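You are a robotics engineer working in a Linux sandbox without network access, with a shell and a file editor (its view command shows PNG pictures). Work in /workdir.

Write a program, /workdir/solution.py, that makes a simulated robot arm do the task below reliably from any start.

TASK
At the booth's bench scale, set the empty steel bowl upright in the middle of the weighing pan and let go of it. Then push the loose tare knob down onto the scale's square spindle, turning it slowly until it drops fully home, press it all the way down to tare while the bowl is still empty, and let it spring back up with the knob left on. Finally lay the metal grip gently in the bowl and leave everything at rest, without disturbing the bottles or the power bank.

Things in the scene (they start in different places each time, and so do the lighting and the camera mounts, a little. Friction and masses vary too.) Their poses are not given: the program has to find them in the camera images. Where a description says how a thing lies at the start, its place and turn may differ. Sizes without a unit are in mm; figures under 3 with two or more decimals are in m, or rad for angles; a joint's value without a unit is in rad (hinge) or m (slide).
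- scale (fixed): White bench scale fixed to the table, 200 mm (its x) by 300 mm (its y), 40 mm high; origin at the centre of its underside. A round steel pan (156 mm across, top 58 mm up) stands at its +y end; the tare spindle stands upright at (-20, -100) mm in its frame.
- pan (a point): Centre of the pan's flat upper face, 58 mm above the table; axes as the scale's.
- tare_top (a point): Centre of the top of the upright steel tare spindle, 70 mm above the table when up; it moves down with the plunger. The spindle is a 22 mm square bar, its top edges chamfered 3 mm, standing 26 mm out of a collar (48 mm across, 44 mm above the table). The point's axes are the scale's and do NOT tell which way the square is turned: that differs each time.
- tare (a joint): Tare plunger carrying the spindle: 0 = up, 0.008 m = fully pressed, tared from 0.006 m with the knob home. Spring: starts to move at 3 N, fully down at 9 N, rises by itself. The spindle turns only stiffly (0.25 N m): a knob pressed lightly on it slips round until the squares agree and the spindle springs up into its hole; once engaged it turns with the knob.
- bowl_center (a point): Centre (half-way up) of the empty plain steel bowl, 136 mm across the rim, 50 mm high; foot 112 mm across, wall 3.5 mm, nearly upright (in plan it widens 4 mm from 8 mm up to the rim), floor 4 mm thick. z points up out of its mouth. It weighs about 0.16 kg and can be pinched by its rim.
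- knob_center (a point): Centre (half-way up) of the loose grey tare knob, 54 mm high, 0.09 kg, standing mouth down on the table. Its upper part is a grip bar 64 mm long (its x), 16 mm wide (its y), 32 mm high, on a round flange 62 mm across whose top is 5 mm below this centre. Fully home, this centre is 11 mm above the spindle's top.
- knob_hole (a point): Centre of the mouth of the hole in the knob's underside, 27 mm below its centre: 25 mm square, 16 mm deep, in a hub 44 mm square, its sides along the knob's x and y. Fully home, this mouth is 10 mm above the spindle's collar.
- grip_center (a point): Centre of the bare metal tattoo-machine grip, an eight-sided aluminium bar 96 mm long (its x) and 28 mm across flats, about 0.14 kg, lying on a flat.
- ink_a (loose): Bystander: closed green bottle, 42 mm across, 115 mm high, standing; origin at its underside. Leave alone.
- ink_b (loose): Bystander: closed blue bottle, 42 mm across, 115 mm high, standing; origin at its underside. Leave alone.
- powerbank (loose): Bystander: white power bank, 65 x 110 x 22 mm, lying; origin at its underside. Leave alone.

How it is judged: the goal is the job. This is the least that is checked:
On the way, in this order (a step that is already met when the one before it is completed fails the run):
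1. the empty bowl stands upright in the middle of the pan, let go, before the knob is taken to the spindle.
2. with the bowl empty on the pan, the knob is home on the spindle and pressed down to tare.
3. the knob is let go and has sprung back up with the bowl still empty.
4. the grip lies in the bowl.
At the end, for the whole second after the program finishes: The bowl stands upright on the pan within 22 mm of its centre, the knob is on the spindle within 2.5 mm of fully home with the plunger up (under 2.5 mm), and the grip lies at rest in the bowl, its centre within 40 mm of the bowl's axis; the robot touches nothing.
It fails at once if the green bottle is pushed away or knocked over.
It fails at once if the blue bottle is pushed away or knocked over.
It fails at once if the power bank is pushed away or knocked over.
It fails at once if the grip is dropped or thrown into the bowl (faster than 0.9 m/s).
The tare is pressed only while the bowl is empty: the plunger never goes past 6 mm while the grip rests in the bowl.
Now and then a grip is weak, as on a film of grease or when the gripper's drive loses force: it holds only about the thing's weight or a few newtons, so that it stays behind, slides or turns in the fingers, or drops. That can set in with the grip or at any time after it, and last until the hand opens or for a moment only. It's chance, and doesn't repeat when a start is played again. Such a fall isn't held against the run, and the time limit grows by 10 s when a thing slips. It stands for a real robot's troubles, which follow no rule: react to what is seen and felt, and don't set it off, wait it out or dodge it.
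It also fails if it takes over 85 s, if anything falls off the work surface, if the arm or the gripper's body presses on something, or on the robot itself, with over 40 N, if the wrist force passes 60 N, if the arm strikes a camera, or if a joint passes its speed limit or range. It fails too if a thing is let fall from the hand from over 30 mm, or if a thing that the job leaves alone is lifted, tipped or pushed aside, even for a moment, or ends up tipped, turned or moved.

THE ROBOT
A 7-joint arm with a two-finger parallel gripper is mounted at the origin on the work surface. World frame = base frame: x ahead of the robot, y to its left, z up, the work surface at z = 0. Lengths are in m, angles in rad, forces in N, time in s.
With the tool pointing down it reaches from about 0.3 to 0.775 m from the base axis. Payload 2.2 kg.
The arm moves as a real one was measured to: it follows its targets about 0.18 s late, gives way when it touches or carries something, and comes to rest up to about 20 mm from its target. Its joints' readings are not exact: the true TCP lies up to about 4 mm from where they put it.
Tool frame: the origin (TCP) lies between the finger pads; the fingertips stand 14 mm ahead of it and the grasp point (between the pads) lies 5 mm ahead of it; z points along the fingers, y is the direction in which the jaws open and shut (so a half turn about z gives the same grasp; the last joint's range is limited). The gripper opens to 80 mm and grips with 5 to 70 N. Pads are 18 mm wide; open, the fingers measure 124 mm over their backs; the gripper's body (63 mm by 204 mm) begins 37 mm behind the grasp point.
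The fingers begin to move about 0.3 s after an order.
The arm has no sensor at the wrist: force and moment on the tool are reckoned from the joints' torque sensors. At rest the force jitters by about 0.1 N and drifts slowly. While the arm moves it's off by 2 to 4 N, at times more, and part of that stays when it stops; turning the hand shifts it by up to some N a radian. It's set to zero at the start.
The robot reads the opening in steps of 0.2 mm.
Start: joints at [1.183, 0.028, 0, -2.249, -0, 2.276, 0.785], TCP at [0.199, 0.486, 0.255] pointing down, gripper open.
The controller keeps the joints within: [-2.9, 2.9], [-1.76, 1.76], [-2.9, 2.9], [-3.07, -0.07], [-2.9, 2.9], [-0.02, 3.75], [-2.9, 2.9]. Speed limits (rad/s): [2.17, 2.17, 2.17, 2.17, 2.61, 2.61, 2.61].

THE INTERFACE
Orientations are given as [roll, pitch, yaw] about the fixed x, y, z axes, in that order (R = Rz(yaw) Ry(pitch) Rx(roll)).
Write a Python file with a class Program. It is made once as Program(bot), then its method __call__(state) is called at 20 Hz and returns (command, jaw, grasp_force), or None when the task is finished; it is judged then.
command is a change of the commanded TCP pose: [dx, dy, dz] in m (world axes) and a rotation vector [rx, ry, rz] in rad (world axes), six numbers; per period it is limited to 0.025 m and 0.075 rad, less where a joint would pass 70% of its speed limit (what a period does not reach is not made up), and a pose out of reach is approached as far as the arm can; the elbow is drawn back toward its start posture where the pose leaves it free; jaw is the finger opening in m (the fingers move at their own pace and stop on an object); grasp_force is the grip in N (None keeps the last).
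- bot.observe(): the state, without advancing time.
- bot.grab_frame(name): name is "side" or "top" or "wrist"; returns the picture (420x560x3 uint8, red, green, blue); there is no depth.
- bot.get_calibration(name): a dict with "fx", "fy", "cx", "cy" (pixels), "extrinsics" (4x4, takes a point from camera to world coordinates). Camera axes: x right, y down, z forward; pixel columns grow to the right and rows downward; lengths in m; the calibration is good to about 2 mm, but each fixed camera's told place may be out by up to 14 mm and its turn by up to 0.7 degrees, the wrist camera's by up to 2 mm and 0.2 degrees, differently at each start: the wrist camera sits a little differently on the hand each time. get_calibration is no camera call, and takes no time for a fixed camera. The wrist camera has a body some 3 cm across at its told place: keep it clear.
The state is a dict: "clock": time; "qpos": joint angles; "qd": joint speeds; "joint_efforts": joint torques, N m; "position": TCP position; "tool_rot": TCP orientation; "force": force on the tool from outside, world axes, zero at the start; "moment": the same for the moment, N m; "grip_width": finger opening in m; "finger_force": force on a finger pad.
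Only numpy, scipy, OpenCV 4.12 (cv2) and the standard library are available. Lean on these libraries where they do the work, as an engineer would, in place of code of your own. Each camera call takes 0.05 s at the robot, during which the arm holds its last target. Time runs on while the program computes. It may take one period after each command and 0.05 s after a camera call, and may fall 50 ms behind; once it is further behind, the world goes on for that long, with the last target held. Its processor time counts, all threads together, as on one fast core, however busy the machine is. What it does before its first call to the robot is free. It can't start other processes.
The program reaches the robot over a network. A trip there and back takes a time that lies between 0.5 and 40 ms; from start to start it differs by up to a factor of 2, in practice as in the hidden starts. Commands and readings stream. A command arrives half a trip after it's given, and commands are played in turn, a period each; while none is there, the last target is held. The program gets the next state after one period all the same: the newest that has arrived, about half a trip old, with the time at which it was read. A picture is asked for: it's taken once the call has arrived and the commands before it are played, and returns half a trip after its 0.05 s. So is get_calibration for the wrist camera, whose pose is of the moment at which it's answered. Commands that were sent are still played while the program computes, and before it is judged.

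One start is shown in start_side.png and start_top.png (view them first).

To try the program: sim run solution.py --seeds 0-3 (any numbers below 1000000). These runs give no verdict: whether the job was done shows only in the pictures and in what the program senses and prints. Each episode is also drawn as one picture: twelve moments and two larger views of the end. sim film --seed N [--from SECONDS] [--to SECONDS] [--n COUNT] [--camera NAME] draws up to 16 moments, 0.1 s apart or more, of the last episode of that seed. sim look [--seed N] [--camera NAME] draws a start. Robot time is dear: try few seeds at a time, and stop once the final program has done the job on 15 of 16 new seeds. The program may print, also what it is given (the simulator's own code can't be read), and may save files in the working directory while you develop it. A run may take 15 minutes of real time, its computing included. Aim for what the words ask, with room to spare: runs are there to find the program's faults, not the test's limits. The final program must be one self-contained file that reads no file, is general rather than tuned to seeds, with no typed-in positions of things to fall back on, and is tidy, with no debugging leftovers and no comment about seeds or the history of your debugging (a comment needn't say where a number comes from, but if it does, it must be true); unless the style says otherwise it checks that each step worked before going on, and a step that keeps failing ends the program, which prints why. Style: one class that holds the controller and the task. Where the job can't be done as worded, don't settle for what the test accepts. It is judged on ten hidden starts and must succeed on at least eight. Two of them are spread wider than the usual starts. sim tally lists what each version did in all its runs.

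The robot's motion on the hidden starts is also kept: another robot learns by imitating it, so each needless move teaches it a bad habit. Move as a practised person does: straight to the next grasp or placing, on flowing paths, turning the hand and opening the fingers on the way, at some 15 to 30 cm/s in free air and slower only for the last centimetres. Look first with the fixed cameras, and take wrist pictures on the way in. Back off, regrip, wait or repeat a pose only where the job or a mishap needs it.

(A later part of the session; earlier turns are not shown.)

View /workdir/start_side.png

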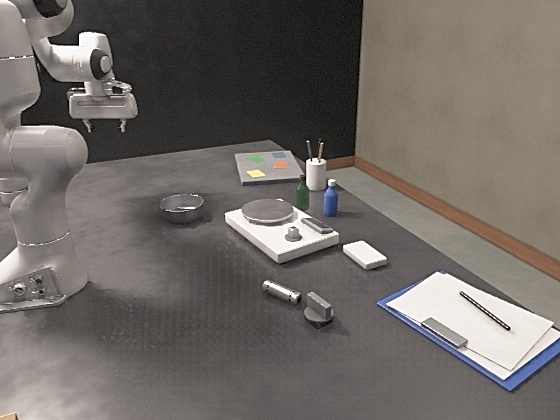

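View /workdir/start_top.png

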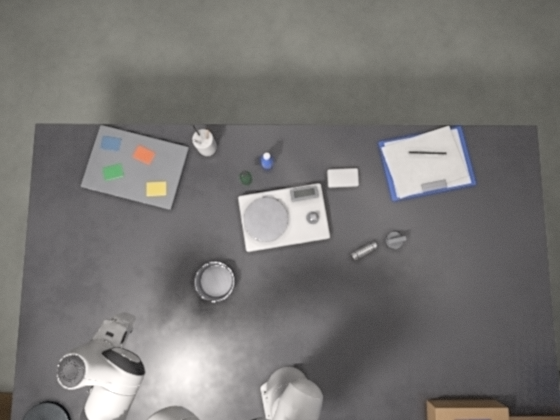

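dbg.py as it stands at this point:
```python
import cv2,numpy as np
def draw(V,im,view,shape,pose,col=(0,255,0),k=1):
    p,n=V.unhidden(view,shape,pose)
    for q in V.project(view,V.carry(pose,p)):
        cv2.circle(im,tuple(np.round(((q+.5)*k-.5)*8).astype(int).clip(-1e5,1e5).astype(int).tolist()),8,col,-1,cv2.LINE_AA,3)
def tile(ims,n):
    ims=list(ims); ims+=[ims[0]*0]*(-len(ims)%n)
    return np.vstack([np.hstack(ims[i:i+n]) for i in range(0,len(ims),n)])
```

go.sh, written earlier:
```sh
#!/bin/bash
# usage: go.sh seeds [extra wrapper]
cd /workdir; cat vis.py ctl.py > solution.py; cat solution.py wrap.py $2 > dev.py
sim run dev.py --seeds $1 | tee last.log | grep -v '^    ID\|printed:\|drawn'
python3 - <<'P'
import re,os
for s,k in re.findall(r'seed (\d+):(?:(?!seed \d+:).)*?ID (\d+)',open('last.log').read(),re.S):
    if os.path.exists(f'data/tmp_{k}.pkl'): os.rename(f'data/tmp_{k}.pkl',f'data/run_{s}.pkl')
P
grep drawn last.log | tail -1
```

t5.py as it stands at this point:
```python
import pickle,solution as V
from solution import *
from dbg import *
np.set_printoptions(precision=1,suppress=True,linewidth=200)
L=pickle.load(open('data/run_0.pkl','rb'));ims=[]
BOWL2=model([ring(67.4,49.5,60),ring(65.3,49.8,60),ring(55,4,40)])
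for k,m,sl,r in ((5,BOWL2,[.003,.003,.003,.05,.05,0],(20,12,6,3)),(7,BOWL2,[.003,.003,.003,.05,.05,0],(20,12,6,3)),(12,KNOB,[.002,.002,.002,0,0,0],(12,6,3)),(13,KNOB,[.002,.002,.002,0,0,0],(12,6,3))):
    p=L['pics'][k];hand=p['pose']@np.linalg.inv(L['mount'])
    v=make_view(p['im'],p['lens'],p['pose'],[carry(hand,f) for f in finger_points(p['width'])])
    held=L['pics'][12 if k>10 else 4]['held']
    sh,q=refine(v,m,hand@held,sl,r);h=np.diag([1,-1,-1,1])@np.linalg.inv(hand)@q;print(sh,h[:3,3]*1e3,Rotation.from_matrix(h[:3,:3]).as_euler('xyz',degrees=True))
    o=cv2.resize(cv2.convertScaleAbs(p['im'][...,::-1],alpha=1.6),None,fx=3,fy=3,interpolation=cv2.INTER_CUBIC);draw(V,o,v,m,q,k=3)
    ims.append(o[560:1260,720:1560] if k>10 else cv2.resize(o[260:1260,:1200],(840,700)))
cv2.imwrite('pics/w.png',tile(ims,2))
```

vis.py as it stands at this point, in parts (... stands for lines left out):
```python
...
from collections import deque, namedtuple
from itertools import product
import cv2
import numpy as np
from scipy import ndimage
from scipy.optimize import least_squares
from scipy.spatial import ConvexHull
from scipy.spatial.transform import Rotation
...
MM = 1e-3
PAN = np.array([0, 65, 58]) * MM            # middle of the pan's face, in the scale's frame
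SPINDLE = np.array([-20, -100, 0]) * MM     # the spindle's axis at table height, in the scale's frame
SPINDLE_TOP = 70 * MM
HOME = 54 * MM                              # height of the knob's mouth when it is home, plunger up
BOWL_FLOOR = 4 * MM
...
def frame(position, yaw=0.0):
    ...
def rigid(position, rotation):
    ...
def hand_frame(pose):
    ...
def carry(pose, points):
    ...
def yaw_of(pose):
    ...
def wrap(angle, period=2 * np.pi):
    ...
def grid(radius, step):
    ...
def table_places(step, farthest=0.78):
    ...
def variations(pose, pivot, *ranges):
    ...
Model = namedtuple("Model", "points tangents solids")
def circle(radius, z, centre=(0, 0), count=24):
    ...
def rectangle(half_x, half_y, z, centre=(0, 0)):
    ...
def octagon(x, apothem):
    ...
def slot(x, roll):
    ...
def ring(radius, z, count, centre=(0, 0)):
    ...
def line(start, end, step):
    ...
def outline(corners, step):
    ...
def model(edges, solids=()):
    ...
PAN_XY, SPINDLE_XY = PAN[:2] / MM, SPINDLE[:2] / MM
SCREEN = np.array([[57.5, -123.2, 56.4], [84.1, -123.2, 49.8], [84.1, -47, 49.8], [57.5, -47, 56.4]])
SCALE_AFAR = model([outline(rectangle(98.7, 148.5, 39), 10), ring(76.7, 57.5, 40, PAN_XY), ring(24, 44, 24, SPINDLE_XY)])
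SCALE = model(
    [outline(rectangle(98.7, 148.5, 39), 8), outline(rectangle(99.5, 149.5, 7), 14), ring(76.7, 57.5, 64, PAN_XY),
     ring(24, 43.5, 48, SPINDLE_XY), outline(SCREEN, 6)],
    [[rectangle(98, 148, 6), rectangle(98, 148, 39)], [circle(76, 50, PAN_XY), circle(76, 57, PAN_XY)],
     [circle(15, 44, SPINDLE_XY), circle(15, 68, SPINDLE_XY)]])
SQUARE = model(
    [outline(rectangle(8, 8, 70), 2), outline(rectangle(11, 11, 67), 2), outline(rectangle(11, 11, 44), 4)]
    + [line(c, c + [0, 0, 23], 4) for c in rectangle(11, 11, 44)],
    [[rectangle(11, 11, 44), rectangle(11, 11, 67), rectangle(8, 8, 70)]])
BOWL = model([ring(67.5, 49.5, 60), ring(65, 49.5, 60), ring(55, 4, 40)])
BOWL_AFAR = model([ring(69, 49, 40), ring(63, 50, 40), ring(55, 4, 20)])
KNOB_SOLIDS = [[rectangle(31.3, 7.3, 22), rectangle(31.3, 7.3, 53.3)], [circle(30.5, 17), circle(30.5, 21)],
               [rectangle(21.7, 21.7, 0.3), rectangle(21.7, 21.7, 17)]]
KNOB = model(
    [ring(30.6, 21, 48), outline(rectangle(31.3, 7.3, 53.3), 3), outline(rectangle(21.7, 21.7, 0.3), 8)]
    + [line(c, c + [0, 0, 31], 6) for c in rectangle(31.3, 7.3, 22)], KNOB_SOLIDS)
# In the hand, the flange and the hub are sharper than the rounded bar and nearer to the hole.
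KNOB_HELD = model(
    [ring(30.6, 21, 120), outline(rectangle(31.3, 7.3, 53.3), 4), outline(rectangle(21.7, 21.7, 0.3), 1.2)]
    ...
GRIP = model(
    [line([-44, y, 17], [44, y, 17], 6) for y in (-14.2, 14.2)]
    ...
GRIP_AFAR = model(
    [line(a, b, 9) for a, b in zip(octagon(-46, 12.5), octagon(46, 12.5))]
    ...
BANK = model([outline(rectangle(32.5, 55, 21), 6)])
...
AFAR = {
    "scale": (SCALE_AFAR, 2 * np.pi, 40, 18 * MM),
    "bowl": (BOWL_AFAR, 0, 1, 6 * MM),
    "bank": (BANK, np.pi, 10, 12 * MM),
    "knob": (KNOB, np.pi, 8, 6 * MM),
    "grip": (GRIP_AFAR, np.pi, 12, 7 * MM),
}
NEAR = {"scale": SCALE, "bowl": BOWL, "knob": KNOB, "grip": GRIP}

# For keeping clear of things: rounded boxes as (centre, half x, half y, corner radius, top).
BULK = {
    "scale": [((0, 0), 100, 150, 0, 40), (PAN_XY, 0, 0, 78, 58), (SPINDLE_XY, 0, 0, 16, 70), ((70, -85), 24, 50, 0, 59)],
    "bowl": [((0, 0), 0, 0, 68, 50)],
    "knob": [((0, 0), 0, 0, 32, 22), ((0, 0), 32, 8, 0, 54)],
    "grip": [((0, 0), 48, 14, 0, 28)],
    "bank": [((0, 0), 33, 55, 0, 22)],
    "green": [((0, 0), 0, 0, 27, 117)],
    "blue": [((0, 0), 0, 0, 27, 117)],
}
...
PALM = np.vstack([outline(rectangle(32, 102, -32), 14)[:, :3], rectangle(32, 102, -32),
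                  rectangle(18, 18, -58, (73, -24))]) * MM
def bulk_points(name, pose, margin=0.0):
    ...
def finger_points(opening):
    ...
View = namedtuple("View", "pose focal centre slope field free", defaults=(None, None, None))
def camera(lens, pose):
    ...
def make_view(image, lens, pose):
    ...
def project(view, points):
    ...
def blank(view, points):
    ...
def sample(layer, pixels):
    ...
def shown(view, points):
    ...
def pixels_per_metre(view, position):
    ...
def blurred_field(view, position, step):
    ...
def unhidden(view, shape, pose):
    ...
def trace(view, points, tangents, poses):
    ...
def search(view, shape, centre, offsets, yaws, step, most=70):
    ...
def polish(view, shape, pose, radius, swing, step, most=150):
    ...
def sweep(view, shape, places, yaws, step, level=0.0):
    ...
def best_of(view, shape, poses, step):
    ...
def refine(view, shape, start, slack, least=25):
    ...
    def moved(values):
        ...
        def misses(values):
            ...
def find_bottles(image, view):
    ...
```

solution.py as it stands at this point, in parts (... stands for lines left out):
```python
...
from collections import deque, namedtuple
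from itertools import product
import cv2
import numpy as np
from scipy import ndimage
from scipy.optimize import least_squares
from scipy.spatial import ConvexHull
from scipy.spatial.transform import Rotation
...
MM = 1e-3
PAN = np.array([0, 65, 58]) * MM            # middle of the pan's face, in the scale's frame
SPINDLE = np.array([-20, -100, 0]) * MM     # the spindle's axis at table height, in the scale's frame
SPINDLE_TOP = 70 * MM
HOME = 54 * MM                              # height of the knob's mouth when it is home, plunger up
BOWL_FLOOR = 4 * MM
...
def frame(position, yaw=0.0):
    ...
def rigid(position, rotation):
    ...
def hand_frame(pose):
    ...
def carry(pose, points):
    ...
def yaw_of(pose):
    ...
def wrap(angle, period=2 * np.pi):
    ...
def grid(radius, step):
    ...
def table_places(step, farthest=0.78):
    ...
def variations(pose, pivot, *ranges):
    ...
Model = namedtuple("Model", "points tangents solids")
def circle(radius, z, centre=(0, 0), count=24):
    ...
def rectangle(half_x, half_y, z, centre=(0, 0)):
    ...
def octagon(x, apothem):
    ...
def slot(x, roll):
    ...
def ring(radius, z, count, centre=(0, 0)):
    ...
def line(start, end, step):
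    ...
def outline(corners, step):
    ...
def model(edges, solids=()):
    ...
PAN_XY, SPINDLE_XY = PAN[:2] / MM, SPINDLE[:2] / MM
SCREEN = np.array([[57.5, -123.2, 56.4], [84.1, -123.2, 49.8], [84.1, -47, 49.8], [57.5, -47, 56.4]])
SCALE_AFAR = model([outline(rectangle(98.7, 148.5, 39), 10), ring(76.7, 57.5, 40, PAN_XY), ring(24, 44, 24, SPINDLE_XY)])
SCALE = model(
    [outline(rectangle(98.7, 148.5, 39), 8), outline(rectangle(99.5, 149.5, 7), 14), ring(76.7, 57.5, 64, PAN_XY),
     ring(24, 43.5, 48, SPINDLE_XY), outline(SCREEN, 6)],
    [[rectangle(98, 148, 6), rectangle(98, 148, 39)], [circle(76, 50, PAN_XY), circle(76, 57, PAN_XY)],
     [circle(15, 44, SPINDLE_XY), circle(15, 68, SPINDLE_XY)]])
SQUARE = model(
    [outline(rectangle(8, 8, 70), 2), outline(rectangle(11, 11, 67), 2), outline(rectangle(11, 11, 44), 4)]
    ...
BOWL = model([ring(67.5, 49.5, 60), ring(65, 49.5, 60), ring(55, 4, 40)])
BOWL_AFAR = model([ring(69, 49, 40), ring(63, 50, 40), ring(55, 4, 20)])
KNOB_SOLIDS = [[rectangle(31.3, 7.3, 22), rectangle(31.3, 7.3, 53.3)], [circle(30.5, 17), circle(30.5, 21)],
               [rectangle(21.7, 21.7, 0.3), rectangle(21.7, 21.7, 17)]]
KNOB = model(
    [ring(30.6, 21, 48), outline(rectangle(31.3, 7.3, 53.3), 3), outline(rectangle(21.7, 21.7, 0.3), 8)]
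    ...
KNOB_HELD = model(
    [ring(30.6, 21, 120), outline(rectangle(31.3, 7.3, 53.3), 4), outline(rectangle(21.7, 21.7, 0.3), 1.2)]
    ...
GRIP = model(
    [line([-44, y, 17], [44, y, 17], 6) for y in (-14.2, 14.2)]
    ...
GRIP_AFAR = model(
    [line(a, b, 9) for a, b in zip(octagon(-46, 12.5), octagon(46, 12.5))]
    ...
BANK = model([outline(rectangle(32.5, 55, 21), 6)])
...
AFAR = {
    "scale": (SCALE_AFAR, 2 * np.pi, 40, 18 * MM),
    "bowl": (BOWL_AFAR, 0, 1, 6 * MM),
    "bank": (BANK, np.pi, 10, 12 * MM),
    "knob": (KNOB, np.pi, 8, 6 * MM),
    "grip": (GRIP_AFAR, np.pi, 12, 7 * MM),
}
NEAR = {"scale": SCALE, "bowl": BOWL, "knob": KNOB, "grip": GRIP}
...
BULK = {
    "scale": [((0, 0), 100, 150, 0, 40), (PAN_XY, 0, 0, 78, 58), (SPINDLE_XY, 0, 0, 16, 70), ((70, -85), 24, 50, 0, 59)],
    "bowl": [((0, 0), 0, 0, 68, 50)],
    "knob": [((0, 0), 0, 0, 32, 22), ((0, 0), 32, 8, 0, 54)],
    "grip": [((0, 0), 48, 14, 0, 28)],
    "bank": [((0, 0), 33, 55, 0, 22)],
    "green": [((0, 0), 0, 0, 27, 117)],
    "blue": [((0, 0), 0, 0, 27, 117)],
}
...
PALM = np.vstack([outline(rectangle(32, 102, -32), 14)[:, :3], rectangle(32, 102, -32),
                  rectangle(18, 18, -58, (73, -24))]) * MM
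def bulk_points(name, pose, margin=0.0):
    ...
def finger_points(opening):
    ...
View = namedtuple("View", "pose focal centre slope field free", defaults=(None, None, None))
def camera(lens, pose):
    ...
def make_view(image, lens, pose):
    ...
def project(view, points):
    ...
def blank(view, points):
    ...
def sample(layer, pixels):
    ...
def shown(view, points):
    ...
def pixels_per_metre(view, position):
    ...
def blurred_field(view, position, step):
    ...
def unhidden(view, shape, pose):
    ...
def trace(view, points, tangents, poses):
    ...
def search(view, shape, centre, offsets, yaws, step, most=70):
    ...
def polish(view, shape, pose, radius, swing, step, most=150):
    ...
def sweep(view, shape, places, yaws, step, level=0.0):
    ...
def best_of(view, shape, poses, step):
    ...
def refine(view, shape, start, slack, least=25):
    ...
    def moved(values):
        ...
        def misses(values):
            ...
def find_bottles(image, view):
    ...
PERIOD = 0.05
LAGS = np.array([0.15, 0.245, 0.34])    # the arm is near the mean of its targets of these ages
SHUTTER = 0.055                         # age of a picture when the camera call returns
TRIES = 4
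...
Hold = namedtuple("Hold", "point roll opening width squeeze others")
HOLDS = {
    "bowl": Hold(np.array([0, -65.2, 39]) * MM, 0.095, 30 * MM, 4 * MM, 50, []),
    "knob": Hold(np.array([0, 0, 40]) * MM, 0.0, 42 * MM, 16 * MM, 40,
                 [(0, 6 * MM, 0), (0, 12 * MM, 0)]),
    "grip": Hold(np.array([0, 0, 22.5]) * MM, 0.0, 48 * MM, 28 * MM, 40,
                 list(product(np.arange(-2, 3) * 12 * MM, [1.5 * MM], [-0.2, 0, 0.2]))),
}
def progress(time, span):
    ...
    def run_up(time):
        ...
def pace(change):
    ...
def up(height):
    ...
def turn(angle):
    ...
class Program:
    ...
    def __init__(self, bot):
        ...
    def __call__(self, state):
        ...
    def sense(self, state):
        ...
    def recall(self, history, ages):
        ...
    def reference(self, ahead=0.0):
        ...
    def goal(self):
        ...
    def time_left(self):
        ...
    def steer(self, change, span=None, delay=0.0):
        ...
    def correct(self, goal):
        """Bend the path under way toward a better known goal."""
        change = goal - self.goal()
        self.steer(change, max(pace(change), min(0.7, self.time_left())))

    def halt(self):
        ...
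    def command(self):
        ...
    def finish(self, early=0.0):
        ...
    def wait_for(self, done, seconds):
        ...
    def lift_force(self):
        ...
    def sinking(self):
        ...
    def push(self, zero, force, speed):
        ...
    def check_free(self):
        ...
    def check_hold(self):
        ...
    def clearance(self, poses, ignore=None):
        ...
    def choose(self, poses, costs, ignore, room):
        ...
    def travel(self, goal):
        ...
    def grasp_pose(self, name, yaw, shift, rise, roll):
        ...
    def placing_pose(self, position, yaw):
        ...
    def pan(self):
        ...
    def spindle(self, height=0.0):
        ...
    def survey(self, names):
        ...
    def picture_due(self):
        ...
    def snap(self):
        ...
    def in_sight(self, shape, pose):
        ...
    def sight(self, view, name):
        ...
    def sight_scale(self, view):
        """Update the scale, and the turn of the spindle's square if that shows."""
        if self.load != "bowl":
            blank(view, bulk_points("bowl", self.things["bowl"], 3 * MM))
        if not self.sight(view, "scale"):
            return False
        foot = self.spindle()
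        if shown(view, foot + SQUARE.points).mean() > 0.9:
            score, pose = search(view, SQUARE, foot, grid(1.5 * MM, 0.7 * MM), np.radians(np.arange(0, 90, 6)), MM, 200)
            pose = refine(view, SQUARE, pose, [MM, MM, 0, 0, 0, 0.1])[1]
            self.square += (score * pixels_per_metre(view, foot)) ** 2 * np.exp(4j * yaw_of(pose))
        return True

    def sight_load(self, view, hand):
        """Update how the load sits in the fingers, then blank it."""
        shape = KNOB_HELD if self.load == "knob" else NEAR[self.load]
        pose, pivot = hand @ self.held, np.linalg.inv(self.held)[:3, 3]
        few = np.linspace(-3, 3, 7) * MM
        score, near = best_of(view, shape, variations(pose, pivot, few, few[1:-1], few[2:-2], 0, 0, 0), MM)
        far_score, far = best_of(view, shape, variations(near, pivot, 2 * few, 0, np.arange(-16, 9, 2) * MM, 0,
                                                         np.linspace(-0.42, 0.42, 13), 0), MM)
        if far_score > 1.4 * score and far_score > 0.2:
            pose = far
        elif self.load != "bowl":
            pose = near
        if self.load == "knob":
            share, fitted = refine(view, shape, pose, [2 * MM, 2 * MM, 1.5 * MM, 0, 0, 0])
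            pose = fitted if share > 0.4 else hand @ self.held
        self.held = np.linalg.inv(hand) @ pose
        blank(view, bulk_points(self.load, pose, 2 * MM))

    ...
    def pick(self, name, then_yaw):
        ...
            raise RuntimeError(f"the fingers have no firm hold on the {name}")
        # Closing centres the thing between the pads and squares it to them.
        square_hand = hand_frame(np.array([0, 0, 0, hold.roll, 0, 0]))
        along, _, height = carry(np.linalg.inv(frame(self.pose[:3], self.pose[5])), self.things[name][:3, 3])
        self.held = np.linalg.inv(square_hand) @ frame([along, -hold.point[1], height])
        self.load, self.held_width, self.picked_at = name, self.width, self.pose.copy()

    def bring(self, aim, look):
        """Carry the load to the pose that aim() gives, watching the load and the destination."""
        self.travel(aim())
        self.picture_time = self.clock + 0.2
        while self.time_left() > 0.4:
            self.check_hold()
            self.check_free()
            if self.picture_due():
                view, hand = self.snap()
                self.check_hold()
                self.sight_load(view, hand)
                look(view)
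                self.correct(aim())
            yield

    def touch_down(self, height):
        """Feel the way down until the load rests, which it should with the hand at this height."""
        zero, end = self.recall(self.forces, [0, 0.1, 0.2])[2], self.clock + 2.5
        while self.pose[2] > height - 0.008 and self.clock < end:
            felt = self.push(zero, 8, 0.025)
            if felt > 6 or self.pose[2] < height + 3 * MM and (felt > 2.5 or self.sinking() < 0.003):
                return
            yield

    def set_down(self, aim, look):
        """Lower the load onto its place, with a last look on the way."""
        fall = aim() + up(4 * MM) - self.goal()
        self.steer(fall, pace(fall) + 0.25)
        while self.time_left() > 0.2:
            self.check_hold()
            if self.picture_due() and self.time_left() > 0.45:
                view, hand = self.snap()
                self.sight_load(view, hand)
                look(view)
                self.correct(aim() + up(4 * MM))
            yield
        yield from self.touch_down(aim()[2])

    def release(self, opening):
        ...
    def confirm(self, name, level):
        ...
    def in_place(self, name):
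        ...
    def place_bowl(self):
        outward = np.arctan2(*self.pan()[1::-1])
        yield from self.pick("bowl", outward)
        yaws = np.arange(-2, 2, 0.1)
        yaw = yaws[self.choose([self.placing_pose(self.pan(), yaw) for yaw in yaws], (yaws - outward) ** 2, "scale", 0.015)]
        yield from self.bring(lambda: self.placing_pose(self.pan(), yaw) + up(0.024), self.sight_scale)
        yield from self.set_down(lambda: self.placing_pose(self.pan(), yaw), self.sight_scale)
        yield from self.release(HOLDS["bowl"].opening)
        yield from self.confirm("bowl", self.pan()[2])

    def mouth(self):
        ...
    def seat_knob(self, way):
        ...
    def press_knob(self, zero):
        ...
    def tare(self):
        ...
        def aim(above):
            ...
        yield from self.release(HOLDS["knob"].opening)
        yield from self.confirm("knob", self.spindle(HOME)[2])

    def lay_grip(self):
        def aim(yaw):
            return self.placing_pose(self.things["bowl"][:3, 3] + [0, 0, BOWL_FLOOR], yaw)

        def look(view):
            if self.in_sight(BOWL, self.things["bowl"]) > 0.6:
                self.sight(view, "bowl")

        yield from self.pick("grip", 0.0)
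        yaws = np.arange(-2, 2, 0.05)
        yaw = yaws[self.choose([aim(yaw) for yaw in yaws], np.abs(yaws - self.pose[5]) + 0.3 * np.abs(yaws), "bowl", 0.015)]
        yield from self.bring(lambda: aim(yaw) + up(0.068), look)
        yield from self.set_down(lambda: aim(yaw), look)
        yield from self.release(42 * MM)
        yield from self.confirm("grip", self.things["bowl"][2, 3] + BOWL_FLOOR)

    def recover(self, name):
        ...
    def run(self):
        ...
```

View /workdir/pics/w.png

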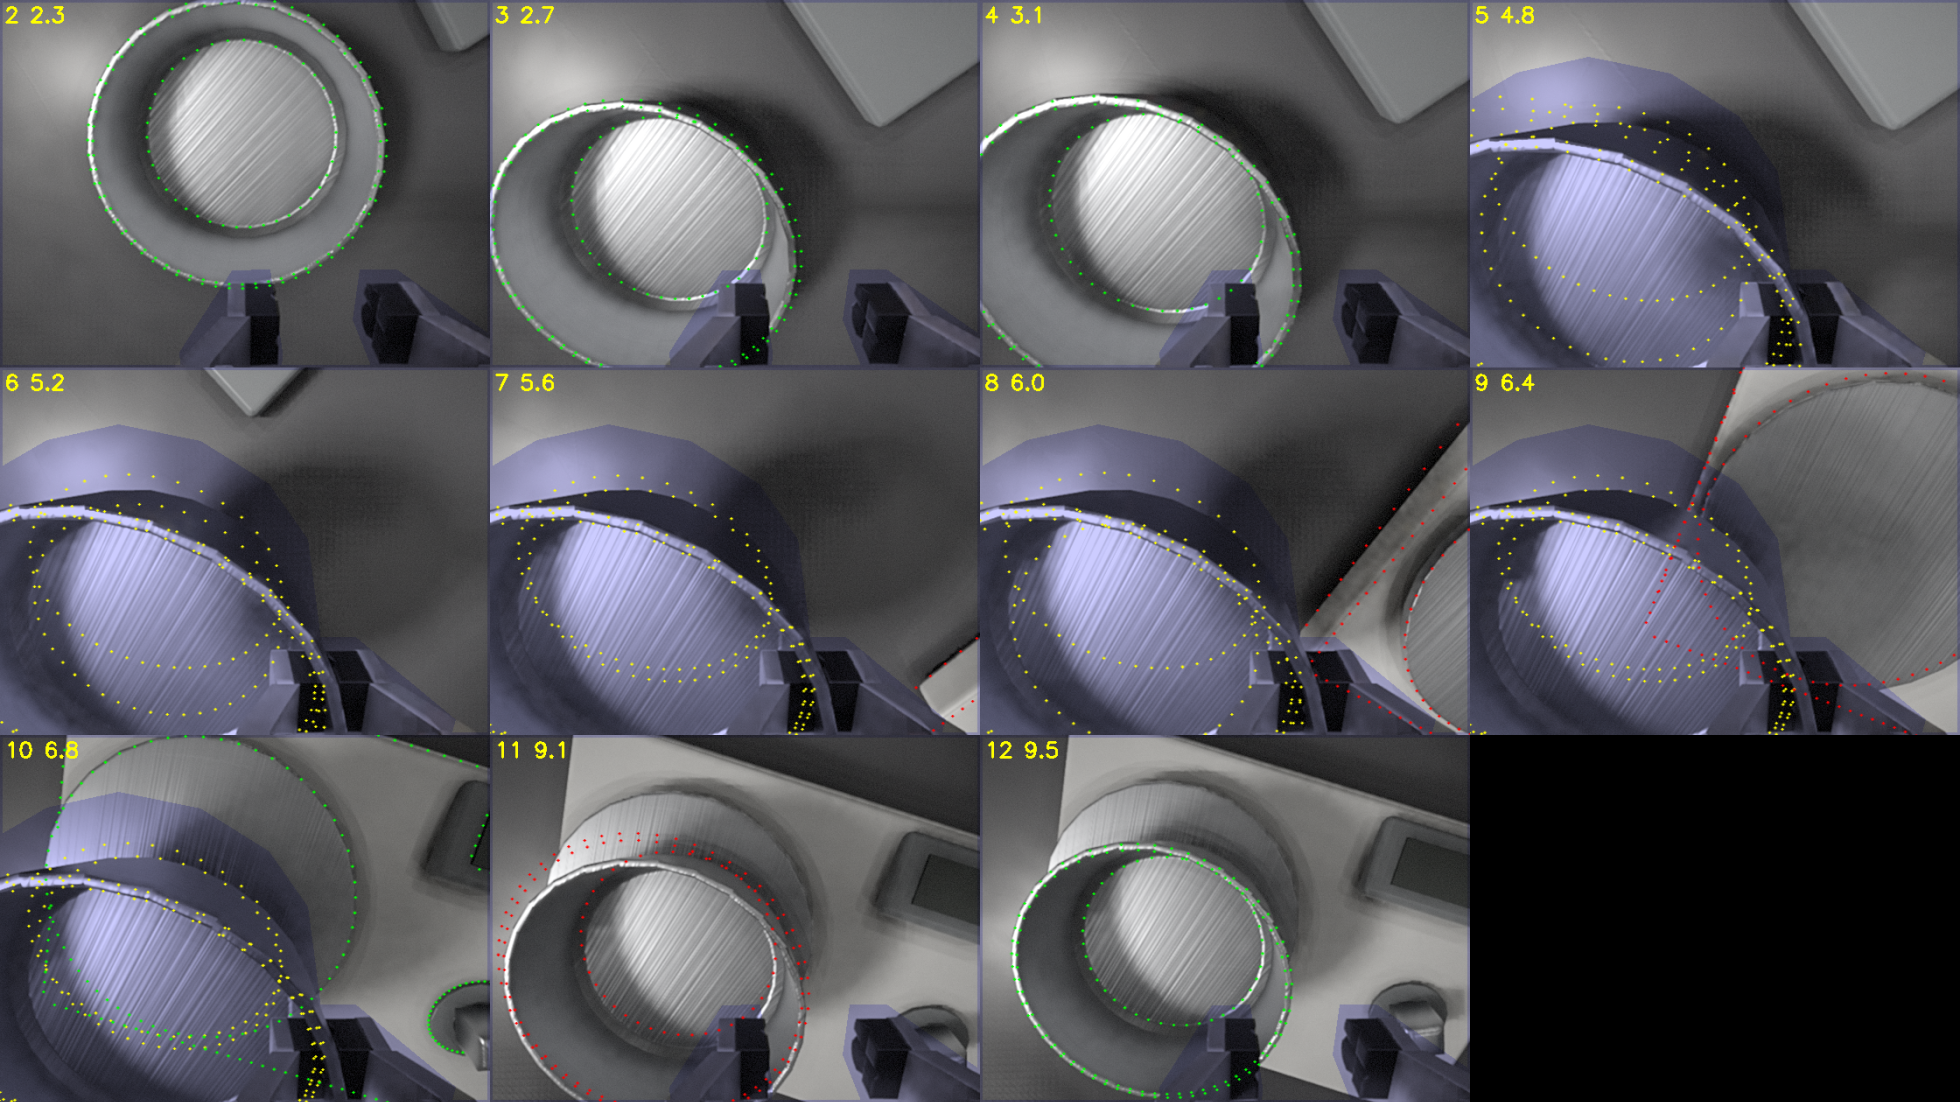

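```bash
cd /workdir; cat > t5.py <<'E'
import pickle,solution as V
from solution import *
from dbg import *
np.set_printoptions(precision=1,suppress=True,linewidth=200)
L=pickle.load(open('data/run_0.pkl','rb'));ims=[]
M=model([ring(67.4,49.5,90),ring(65.3,49.8,90),ring(55,4,48)[6:32],np.roll(ring(63.5,8,60),10,0)[:14]])
held=L['pics'][5]['held'];h=np.diag([1,-1,-1,1])@held;print(h[:3,3]*1e3)
for k in range(5,11):
    p=L['pics'][k];hand=p['pose']@np.linalg.inv(L['mount'])
    v=make_view(p['im'],p['lens'],p['pose'])
    for f in finger_points(p['width']): blank(v,carry(hand,f))
    s,q=best_of(v,M,variations(hand@held,np.linalg.inv(held)[:3,3],np.arange(-12,13,1.5)*MM,np.arange(-3,4,1.5)*MM,np.arange(-15,6,1.5)*MM,0,0,0),1.2*MM)
    h=np.diag([1,-1,-1,1])@np.linalg.inv(hand)@q;print('%.2f'%s,h[:3,3]*1e3,end=' ')
    sh,q=refine(v,M,q,[.002,.002,.002,.02,.02,0]);h=np.diag([1,-1,-1,1])@np.linalg.inv(hand)@q;print('%.2f'%sh,h[:3,3]*1e3,Rotation.from_matrix(h[:3,:3]).as_euler('xyz',degrees=True))
    o=p['im'][...,::-1].copy();draw(V,o,v,M,q);ims.append(o)
cv2.imwrite('pics/w.png',tile(ims,3))
E
python3 t5.py;python3 show.py 0 t 2.5 9.5 2 | sed 's/  */ /g'
```

View /workdir/pics/w.png

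```text
[ -1.1  61.3 -44.5]
0.42 [ -8.6  58.7 -39.8] 0.69 [ -8.6  58.3 -41.5] [-5.5 -0.8  0.1]
0.41 [ -8.6  58.7 -39.8] 0.69 [ -8.7  57.9 -41.5] [-5.8 -0.7  0.1]
0.43 [-10.1  58.4 -42.8] 0.64 [ -9.2  58.2 -43.7] [-5.9 -0.8  0.1]
0.39 [-10.1  58.4 -42.8] 0.70 [ -9.2  58.4 -44.2] [-5.7 -1.   0.1]
0.36 [-10.1  59.8 -44.4] 0.71 [ -9.   58.6 -44. ] [-5.8 -1.   0.1]
0.35 [-10.1  58.4 -42.8] 0.71 [ -9.1  57.9 -42.8] [-6.1 -0.9  0.1]
 2.58 [565.2 421.3 91.9] e [2.0 2.1 4.8] s [ 1.7 6.7 -3.0] rpy [ 4.3 -0.5 35.3] F [ 3.9 -2.0 -0.6] Mz-0.14 w30.0 ff0 ['pick:790'] 0
 2.75 [567.4 423.6 87.4] e [ 6.7 6.2 12.4] s [ -3.7 0.7 -10.1] rpy [ 5.0 -0.3 35.1] F [ 3.8 -2.5 -0.5] Mz-0.15 w30.0 ff0 ['pick:790'] 0
 2.85 [566.0 424.4 85.7] e [ 5.3 7.0 21.4] s [ -3.0 -1.9 -19.6] rpy [ 5.2 -0.2 35.1] F [ 4.2 -2.7 0.1] Mz-0.16 w30.0 ff0 ['pick:790'] 0
 2.95 [564.2 424.2 81.5] e [ 3.4 6.5 25.5] s [ -1.7 -2.9 -25.0] rpy [ 5.4 0.2 35.1] F [ 5.0 -1.4 1.3] Mz-0.25 w30.0 ff0 ['pick:790'] 1
 3.05 [562.7 422.8 73.1] e [ 1.8 4.6 24.2] s [ -0.4 -2.0 -24.8] rpy [ 5.5 0.5 35.0] F [ 5.7 -0.9 -0.1] Mz-0.32 w30.0 ff0 ['pick:790'] 19
 3.21 [561.9 420.3 56.5] e [ 1.2 1.7 11.5] s [ 0.1 0.6 -11.9] rpy [ 5.6 0.6 34.7] F [ 4.8 -2.2 -0.7] Mz-0.22 w30.0 ff0 ['pick:790'] 0
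 3.31 [561.7 419.5 48.7] e [1.7 0.5 7.2] s [-0.5 1.8 -6.4] rpy [ 5.7 0.5 34.6] F [ 4.2 -2.1 0.1] Mz-0.18 w30.0 ff0 ['pick:790'] 0
 3.41 [561.4 419.8 43.7] e [2.2 0.5 4.6] s [-1.1 1.7 -2.5] rpy [ 5.7 0.3 34.5] F [ 3.2 -2.2 0.5] Mz-0.14 w30.0 ff0 ['pick:790'] 0
 3.51 [560.9 420.8 41.0] e [2.1 1.3 2.9] s [-1.1 0.3 -0.3] rpy [ 5.9 0.2 34.5] F [ 2.8 -1.7 0.9] Mz-0.13 w30.0 ff0 ['wait_for:534'] 0
 3.61 [560.1 421.8 40.0] e [1.4 2.2 2.0] s [-0.6 -1.5 0.3] rpy [ 6.0 0.0 34.5] F [ 2.7 -1.9 0.3] Mz-0.11 w30.0 ff0 ['wait_for:534'] 1
 3.71 [559.6 422.4 39.7] e [0.9 2.8 1.7] s [-0.2 -3.0 -0.1] rpy [ 6.1 -0.0 34.5] F [ 2.9 -2.0 0.2] Mz-0.13 w30.0 ff0 ['wait_for:534'] 0
 3.81 [559.5 422.1 39.3] e [0.8 2.6 1.3] s [-0.3 -3.4 -0.2] rpy [ 6.0 -0.0 34.6] F [ 2.9 -2.0 0.1] Mz-0.12 w30.0 ff0 ['wait_for:534'] 0
 3.91 [559.6 421.3 38.6] e [0.9 1.7 0.7] s [-0.6 -2.8 0.2] rpy [ 5.9 -0.0 34.6] F [ 2.8 -1.6 0.2] Mz-0.12 w24.5 ff0 ['wait_for:534'] 0
 4.01 [559.6 420.4 37.9] e [ 0.9 0.9 -0.0] s [-0.8 -1.9 1.1] rpy [ 5.7 0.0 34.5] F [ 2.3 -0.9 0.4] Mz-0.12 w15.2 ff0 ['wait_for:534'] 0
 4.11 [559.4 420.2 37.5] e [ 0.7 0.7 -0.5] s [-0.7 -1.6 1.7] rpy [ 5.7 0.0 34.4] F [3.3 0.1 0.8] Mz-0.34 w5.2 ff18 ['wait_for:534'] 1
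 4.21 [559.5 420.4 37.4] e [ 0.8 0.9 -1.4] s [-1.1 -2.0 2.9] rpy [ 5.5 -0.1 34.3] F [ 2.5 -0.7 1.8] Mz-0.13 w3.4 ff52 ['bring:817'] 0
 4.31 [559.5 420.5 37.4] e [ 0.8 0.9 -6.4] s [-1.3 -2.3 8.2] rpy [ 5.5 -0.1 34.4] F [ 3.1 -0.6 2.1] Mz-0.17 w3.4 ff52 ['bring:817'] 1
 4.41 [559.6 420.5 37.5] e [ 0.8 1.5 -17.9] s [-1.4 -3.0 20.0] rpy [ 5.5 -0.1 34.4] F [ 2.6 -0.6 0.4] Mz-0.15 w3.4 ff52 ['bring:817'] 0
 4.51 [559.8 420.5 38.0] e [ 0.8 5.8 -35.5] s [-1.5 -7.4 38.4] rpy [ 5.5 -0.1 34.4] F [ 2.5 -1.0 -2.5] Mz-0.14 w3.4 ff53 ['bring:817'] 0
 4.61 [561.2 420.7 41.8] e [ 1.7 16.7 -51.6] s [ -2.6 -18.4 55.6] rpy [ 5.4 -0.4 34.4] F [ 1.6 -0.7 -4.3] Mz-0.06 w3.4 ff52 ['bring:817'] 1
 4.71 [563.7 419.9 52.9] e [ 3.1 40.4 -59.2] s [ -4.5 -42.6 63.9] rpy [ 5.4 -0.9 34.1] F [ 2.5 0.1 -3.9] Mz-0.12 w3.4 ff52 ['bring:817'] 40
 4.87 [567.6 409.6 83.0] e [ 6.4 55.4 -36.8] s [ -8.5 -58.4 42.0] rpy [ 5.6 -1.1 33.1] F [ 2.5 -0.9 -3.5] Mz-0.10 w3.4 ff52 ['bring:817'] 0
 4.97 [569.7 395.7 100.5] e [ 9.0 68.8 -23.6] s [-11.5 -72.3 28.8] rpy [ 5.7 -1.2 32.0] F [ 2.1 1.0 -3.4] Mz-0.12 w3.4 ff52 ['bring:817'] 0
 5.07 [571.3 372.5 112.9] e [ 11.8 73.2 -15.2] s [-14.8 -77.0 20.3] rpy [ 5.6 -1.0 30.3] F [ 4.1 -0.2 -1.8] Mz-0.23 w3.4 ff52 ['bring:817'] 0
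 5.23 [570.8 322.2 122.6] e [12.1 58.5 -9.7] s [-15.7 -62.0 14.8] rpy [ 5.3 0.3 26.6] F [ 4.1 -3.0 -1.3] Mz-0.20 w3.4 ff53 ['bring:817'] 1
 5.33 [569.2 297.1 125.2] e [10.0 60.6 -8.4] s [-14.0 -63.9 13.6] rpy [ 5.2 0.7 24.7] F [ 4.0 -0.3 -4.1] Mz-0.22 w3.4 ff52 ['bring:817'] 1
 5.43 [567.1 273.1 126.7] e [ 6.7 63.6 -7.1] s [-10.9 -66.8 12.6] rpy [ 4.9 0.8 22.8] F [ 4.5 -2.7 -2.6] Mz-0.21 w3.4 ff52 ['bring:817'] 1
 5.53 [565.6 247.0 127.8] e [ 3.4 72.6 -6.0] s [ -7.8 -75.6 11.7] rpy [ 4.6 0.8 20.9] F [ 4.7 -2.4 -3.2] Mz-0.25 w3.4 ff52 ['bring:817'] 41
 5.70 [565.0 202.7 129.4] e [ 1.5 55.3 -4.4] s [ -6.1 -58.1 10.4] rpy [ 4.4 0.9 18.0] F [ 4.9 -4.3 -3.8] Mz-0.24 w3.4 ff53 ['bring:817'] 0
 5.80 [565.0 180.5 130.0] e [ 0.1 60.0 -3.8] s [ -4.7 -62.7 9.9] rpy [ 4.5 0.9 16.4] F [ 4.3 -1.1 -3.1] Mz-0.25 w3.4 ff52 ['bring:817'] 1
 5.90 [565.4 155.9 130.0] e [-1.2 70.4 -3.7] s [ -3.4 -73.0 10.0] rpy [ 4.6 0.9 14.6] F [ 4.9 -2.8 -2.5] Mz-0.29 w3.4 ff52 ['bring:817'] 41
 6.07 [566.6 112.4 130.2] e [-1.4 53.9 -3.6] s [ -3.3 -56.2 10.1] rpy [ 4.6 0.9 11.7] F [ 5.5 -2.5 -3.3] Mz-0.30 w3.4 ff53 ['bring:817'] 0
 6.17 [567.0 90.4 130.5] e [-2.3 58.9 -3.3] s [ -2.3 -61.1 9.9] rpy [ 4.7 0.9 10.0] F [ 6.0 -1.6 -3.2] Mz-0.37 w3.4 ff52 ['bring:817'] 0
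 6.27 [567.7 66.2 130.8] e [-3.0 61.6 -3.0] s [ -1.7 -63.6 9.7] rpy [4.7 0.8 8.2] F [ 5.4 -3.0 -4.3] Mz-0.35 w3.4 ff52 ['bring:817'] 1
 6.43 [569.2 21.2 131.3] e [-2.9 47.1 -2.5] s [ -1.6 -48.7 9.3] rpy [4.7 0.7 5.1] F [ 5.8 -4.9 -2.0] Mz-0.39 w3.4 ff52 ['bring:817'] 0
 6.53 [569.7 -1.3 131.5] e [-3.3 40.9 -2.0] s [ -1.1 -42.1 9.0] rpy [4.7 0.6 3.6] F [ 5.5 -4.6 -2.5] Mz-0.37 w3.4 ff52 ['set_down:839'] 0
 6.63 [569.4 -21.2 131.7] e [-4.0 30.2 -0.4] s [ -0.0 -30.9 7.7] rpy [4.8 0.5 2.0] F [ 5.2 -3.8 -2.0] Mz-0.36 w3.4 ff52 ['set_down:839'] 0
 6.73 [568.6 -38.8 131.8] e [-5.2 16.0 4.1] s [ 2.6 -15.2 3.5] rpy [4.8 0.5 0.8] F [ 5.9 -4.1 -3.1] Mz-0.42 w3.4 ff52 ['set_down:839'] 54
 6.89 [567.2 -55.6 131.8] e [-7.5 -0.9 9.2] s [ 7.1 3.5 -2.0] rpy [ 4.9 0.4 -0.4] F [ 4.5 -3.8 -2.9] Mz-0.33 w3.4 ff53 ['set_down:839'] 0
 6.99 [567.0 -57.4 131.8] e [-9.7 -3.1 14.2] s [11.1 6.3 -8.1] rpy [ 5.0 0.4 -0.5] F [ 4.3 -3.9 -2.5] Mz-0.32 w3.4 ff53 ['set_down:839'] 0
 7.09 [567.6 -54.5 130.3] e [-11.3 -0.5 16.1] s [ 14.3 2.9 -12.1] rpy [ 5.2 0.3 -0.4] F [ 3.9 -4.8 -1.7] Mz-0.31 w3.4 ff53 ['set_down:839'] 0
 7.19 [568.6 -50.7 126.2] e [-11.4 3.1 15.9] s [ 16.2 -2.5 -11.8] rpy [ 5.3 0.1 -0.1] F [ 4.5 -4.4 -1.2] Mz-0.35 w3.4 ff53 ['touch_down:826'] 0
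 7.29 [570.2 -48.8 120.3] e [-9.9 4.9 12.7] s [16.7 -6.5 -8.6] rpy [5.3 0.1 0.0] F [ 5.0 -4.7 -1.8] Mz-0.39 w3.4 ff53 ['touch_down:826'] 0
 7.39 [572.6 -49.4 114.5] e [-7.6 4.4 9.4] s [15.8 -7.2 -5.4] rpy [ 5.4 0.1 -0.0] F [ 5.3 -4.9 -1.9] Mz-0.40 w3.4 ff53 ['touch_down:826'] 0
 7.49 [575.2 -51.5 110.0] e [-5.0 2.3 7.4] s [14.0 -5.2 -3.4] rpy [ 5.4 0.2 -0.2] F [ 5.9 -5.2 -2.3] Mz-0.44 w3.4 ff52 ['touch_down:826'] 1
 7.59 [577.5 -53.9 106.9] e [-2.7 -0.1 6.8] s [11.8 -2.2 -2.8] rpy [ 5.5 0.2 -0.3] F [ 6.5 -4.5 -2.4] Mz-0.47 w3.4 ff52 ['touch_down:826'] 0
 7.69 [579.1 -55.2 104.5] e [-1.1 -1.4 6.9] s [ 9.9 0.0 -2.9] rpy [ 5.6 0.1 -0.3] F [ 6.9 -4.4 -2.2] Mz-0.49 w3.4 ff52 ['touch_down:826'] 0
 7.79 [579.9 -54.9 102.3] e [-0.3 -1.2 7.2] s [ 8.7 0.3 -3.2] rpy [ 5.7 0.0 -0.3] F [ 7.1 -4.2 -2.4] Mz-0.52 w3.4 ff53 ['touch_down:826'] 2
 7.89 [580.1 -53.6 100.1] e [-0.1 0.2 6.2] s [ 8.4 -1.1 -2.2] rpy [ 5.8 -0.0 -0.3] F [ 7.5 -5.0 -1.8] Mz-0.55 w3.4 ff53 ['wait_for:534'] 2
 7.99 [580.3 -52.1 97.8] e [0.1 1.6 3.9] s [ 8.2 -2.5 0.1] rpy [ 5.8 -0.1 -0.2] F [ 7.3 -5.5 -1.9] Mz-0.56 w3.4 ff53 ['wait_for:534'] 0
 8.09 [580.2 -51.2 95.8] e [0.0 2.6 2.0] s [ 8.3 -3.5 2.1] rpy [ 5.9 -0.1 -0.1] F [ 7.7 -4.8 -1.7] Mz-0.57 w3.4 ff53 ['wait_for:534'] 1
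 8.19 [580.5 -51.0 95.4] e [0.3 2.7 1.6] s [ 8.0 -3.6 2.4] rpy [ 6.0 -0.1 -0.2] F [ 7.6 -5.1 -0.9] Mz-0.57 w3.4 ff53 ['wait_for:534'] 0
 8.29 [581.0 -51.0 95.7] e [0.8 2.7 1.8] s [ 7.5 -3.6 2.2] rpy [ 6.2 -0.2 -0.2] F [ 6.9 -5.3 0.2] Mz-0.53 w8.9 ff0 ['finish:529'] 0
 8.39 [581.7 -51.1 96.3] e [ 1.6 2.6 -0.1] s [ 6.8 -3.5 4.2] rpy [ 6.2 -0.3 -0.2] F [ 6.4 -5.3 0.1] Mz-0.51 w18.2 ff0 ['finish:529'] 0
 8.49 [582.1 -51.2 96.5] e [ 2.0 2.5 -7.7] s [ 6.4 -3.4 11.7] rpy [ 6.3 -0.4 -0.1] F [ 6.5 -5.2 -0.1] Mz-0.51 w27.5 ff0 ['finish:529'] 1
 8.59 [582.8 -51.5 97.1] e [ 2.7 2.3 -21.1] s [ 5.7 -3.2 25.2] rpy [ 6.3 -0.4 -0.0] F [ 6.0 -5.0 -0.7] Mz-0.49 w29.7 ff0 ['finish:529'] 0
 8.69 [584.9 -52.0 99.3] e [ 4.7 1.8 -35.3] s [ 2.9 -3.1 40.5] rpy [ 6.2 -0.7 0.2] F [ 5.6 -5.1 -1.7] Mz-0.44 w30.0 ff0 ['finish:529'] 0
 8.79 [587.4 -52.5 106.4] e [ 7.3 1.3 -41.1] s [-1.0 -3.0 48.0] rpy [ 6.0 -1.2 0.5] F [ 6.3 -5.2 -2.6] Mz-0.50 w30.0 ff0 ['finish:529'] 0
 8.89 [588.8 -52.7 119.7] e [ 8.6 1.1 -34.4] s [-4.1 -2.9 43.0] rpy [ 6.1 -1.3 0.9] F [ 5.9 -4.4 -2.4] Mz-0.45 w30.0 ff0 ['finish:529'] 0
 8.99 [589.0 -53.0 136.7] e [ 8.8 0.8 -19.0] s [-6.7 -2.8 28.6] rpy [ 6.2 -1.3 1.1] F [ 5.3 -6.3 -0.7] Mz-0.45 w30.0 ff0 ['finish:529'] 1
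 9.15 [587.9 -53.8 158.3] e [ 7.8 -0.0 2.5] s [-8.2 -1.8 3.8] rpy [ 6.2 -1.2 0.9] F [ 4.7 -6.1 -0.7] Mz-0.41 w30.0 ff0 ['wait_for:534'] 0
 9.25 [587.4 -54.1 163.3] e [ 7.2 -0.3 7.6] s [-9.4 -1.4 -4.8] rpy [ 6.1 -1.1 0.7] F [ 4.8 -6.4 0.2] Mz-0.41 w30.0 ff0 ['wait_for:534'] 1
 9.35 [585.8 -54.3 162.3] e [ 5.7 -0.5 6.5] s [-9.1 -1.0 -5.7] rpy [ 5.9 -0.8 0.5] F [ 6.6 -6.0 0.3] Mz-0.52 w30.0 ff0 ['wait_for:534'] 0
```

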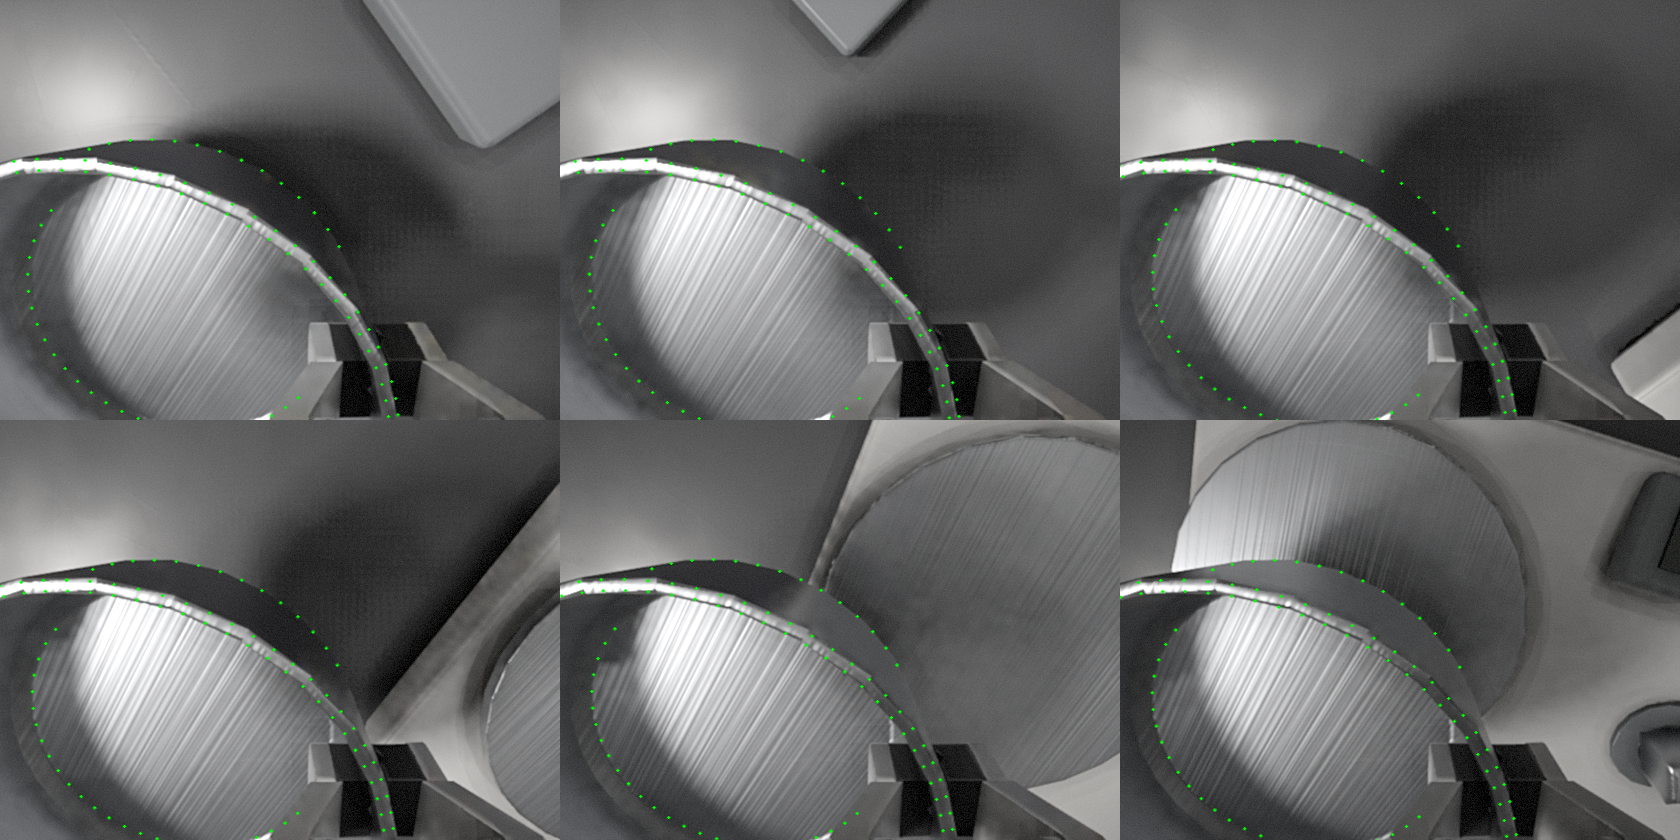

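```bash
cd /workdir; python3 - <<'E'
s=open('vis.py').read()
s=s.replace('''BOWL_AFAR =''','''# Held by the rim, the bowl shows the wrist camera the far side of its floor and the near side of its shoulder.
BOWL_HELD = model([ring(67.4, 49.5, 90), ring(65.3, 49.8, 90), ring(55, 4, 48)[6:32],
                   np.roll(ring(63.5, 8, 60), 10, 0)[:14]])
BOWL_AFAR =''')
s=s.replace('''
# For keeping clear''','''HELD = {"bowl": BOWL_HELD, "knob": KNOB_HELD, "grip": GRIP}

# For keeping clear''')
open('vis.py','w').write(s)
s=open('ctl.py').read()
a=s.index('        shape = KNOB_HELD if');b=s.index('        self.held = np.linalg.inv(hand) @ pose')
s=s[:a]+'''        shape, pose, pivot = HELD[self.load], hand @ self.held, np.linalg.inv(self.held)[:3, 3]
        few = np.linspace(-3, 3, 5) * MM
        # The pads square the bowl to a facet of its rim, which swings it along.
        along = np.linspace(-12, 12, 17) * MM if self.load == "bowl" else few
        score, near = best_of(view, shape, variations(pose, pivot, along, few, few, 0, 0, 0), 1.2 * MM)
        slips = variations(near, pivot, 2 * few, 0, np.arange(-16, 9, 2) * MM, 0, np.linspace(-0.42, 0.42, 13), 0)
        slip_score, slipped = best_of(view, shape, slips, 1.2 * MM)
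        share, fitted = refine(view, shape, slipped if slip_score > 1.4 * score else near,
                               [2 * MM, 2 * MM, 0 if self.load == "grip" else 1.5 * MM, 0, 0, 0])
        if share > 0.45:
            pose = fitted
'''+s[b:]
s=s.replace('''    def bring(self, aim, look):
        """Carry the load to the pose that aim() gives, watching the load and the destination."""
        self.travel(aim())
        self.picture_time = self.clock + 0.2
        while self.time_left() > 0.4:
            self.check_hold()
            self.check_free()
            if self.picture_due():
                view, hand = self.snap()
                self.check_hold()
                self.sight_load(view, hand)
                look(view)
                self.correct(aim())
            yield
''','''    def look_ahead(self, destination):
        """Take a picture of the load and of where it is going."""
        view, hand = self.snap()
        self.check_hold()
        self.sight_load(view, hand)
        if destination == "scale":
            self.sight_scale(view)
        elif self.in_sight(BOWL, self.things["bowl"]) > 0.6:
            self.sight(view, "bowl")

    def bring(self, aim, destination):
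        """Carry the load to the pose that aim() gives, looking once after lifting and again on the way in."""
        self.travel(aim())
        first = self.picture_time = self.clock + 0.3
        while self.time_left() > 0.5:
            self.check_hold()
            self.check_free()
            if self.picture_due() and (self.picture_time == first or self.time_left() < 0.8):
                self.look_ahead(destination)
                if np.abs(aim() - self.goal()).max() > MM:
                    self.correct(aim())
            yield
''')
s=s.replace("def set_down(self, aim, look):","def set_down(self, aim, destination):")
s=s.replace('''                view, hand = self.snap()
                self.sight_load(view, hand)
                look(view)
                self.correct(aim() + up(4 * MM))''','''                self.look_ahead(destination)
                self.correct(aim() + up(4 * MM))''')
s=s.replace(", self.sight_scale)",', "scale")').replace('up(0.068), look)','up(0.068), "bowl")').replace('aim(yaw), look)','aim(yaw), "bowl")')
s=s.replace('''        view, hand = self.snap()
        self.sight_load(view, hand)
        self.sight_scale(view)
''','''        self.look_ahead("scale")
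''')
s=s.replace('''        def look(view):
            if self.in_sight(BOWL, self.things["bowl"]) > 0.6:
                self.sight(view, "bowl")

''','')
s=s.replace("self.steer(change, max(pace(change), min(0.7, self.time_left())))","self.steer(change, max(pace(change) - 0.1, min(0.7, self.time_left())))")
open('ctl.py','w').write(s)
E
./go.sh 0; python3 show.py 0 p; python3 show.py 0 t 8.5 40 2 | sed 's/  */ /g'
```

View /workdir/pics/w.png

```text
seed 0: ran (6.07 s, 0.44 s of it while the program computed)
  peaks (forces smoothed over 0.04 s; joint_speed as a share of its limit): {'wrist_N': 3.08, 'joint_speed': 0.36}
    At 4.8 s the bowl slipped.
    Giving up: no recovery
1 run
seed 0 drawn, picture: /workdir/pics/film_30_0.png
2 2.29 BOWL  0.80 [523.7 471.0  -0.6] [0.0 0.0 0.0]
3 2.71 BOWL  0.68 [524.3 472.3  -0.4] [0.0 0.0 0.0]
4 3.07 BOWL  0.69 [521.9 473.3  -0.8] [0.0 0.0 0.0]
```

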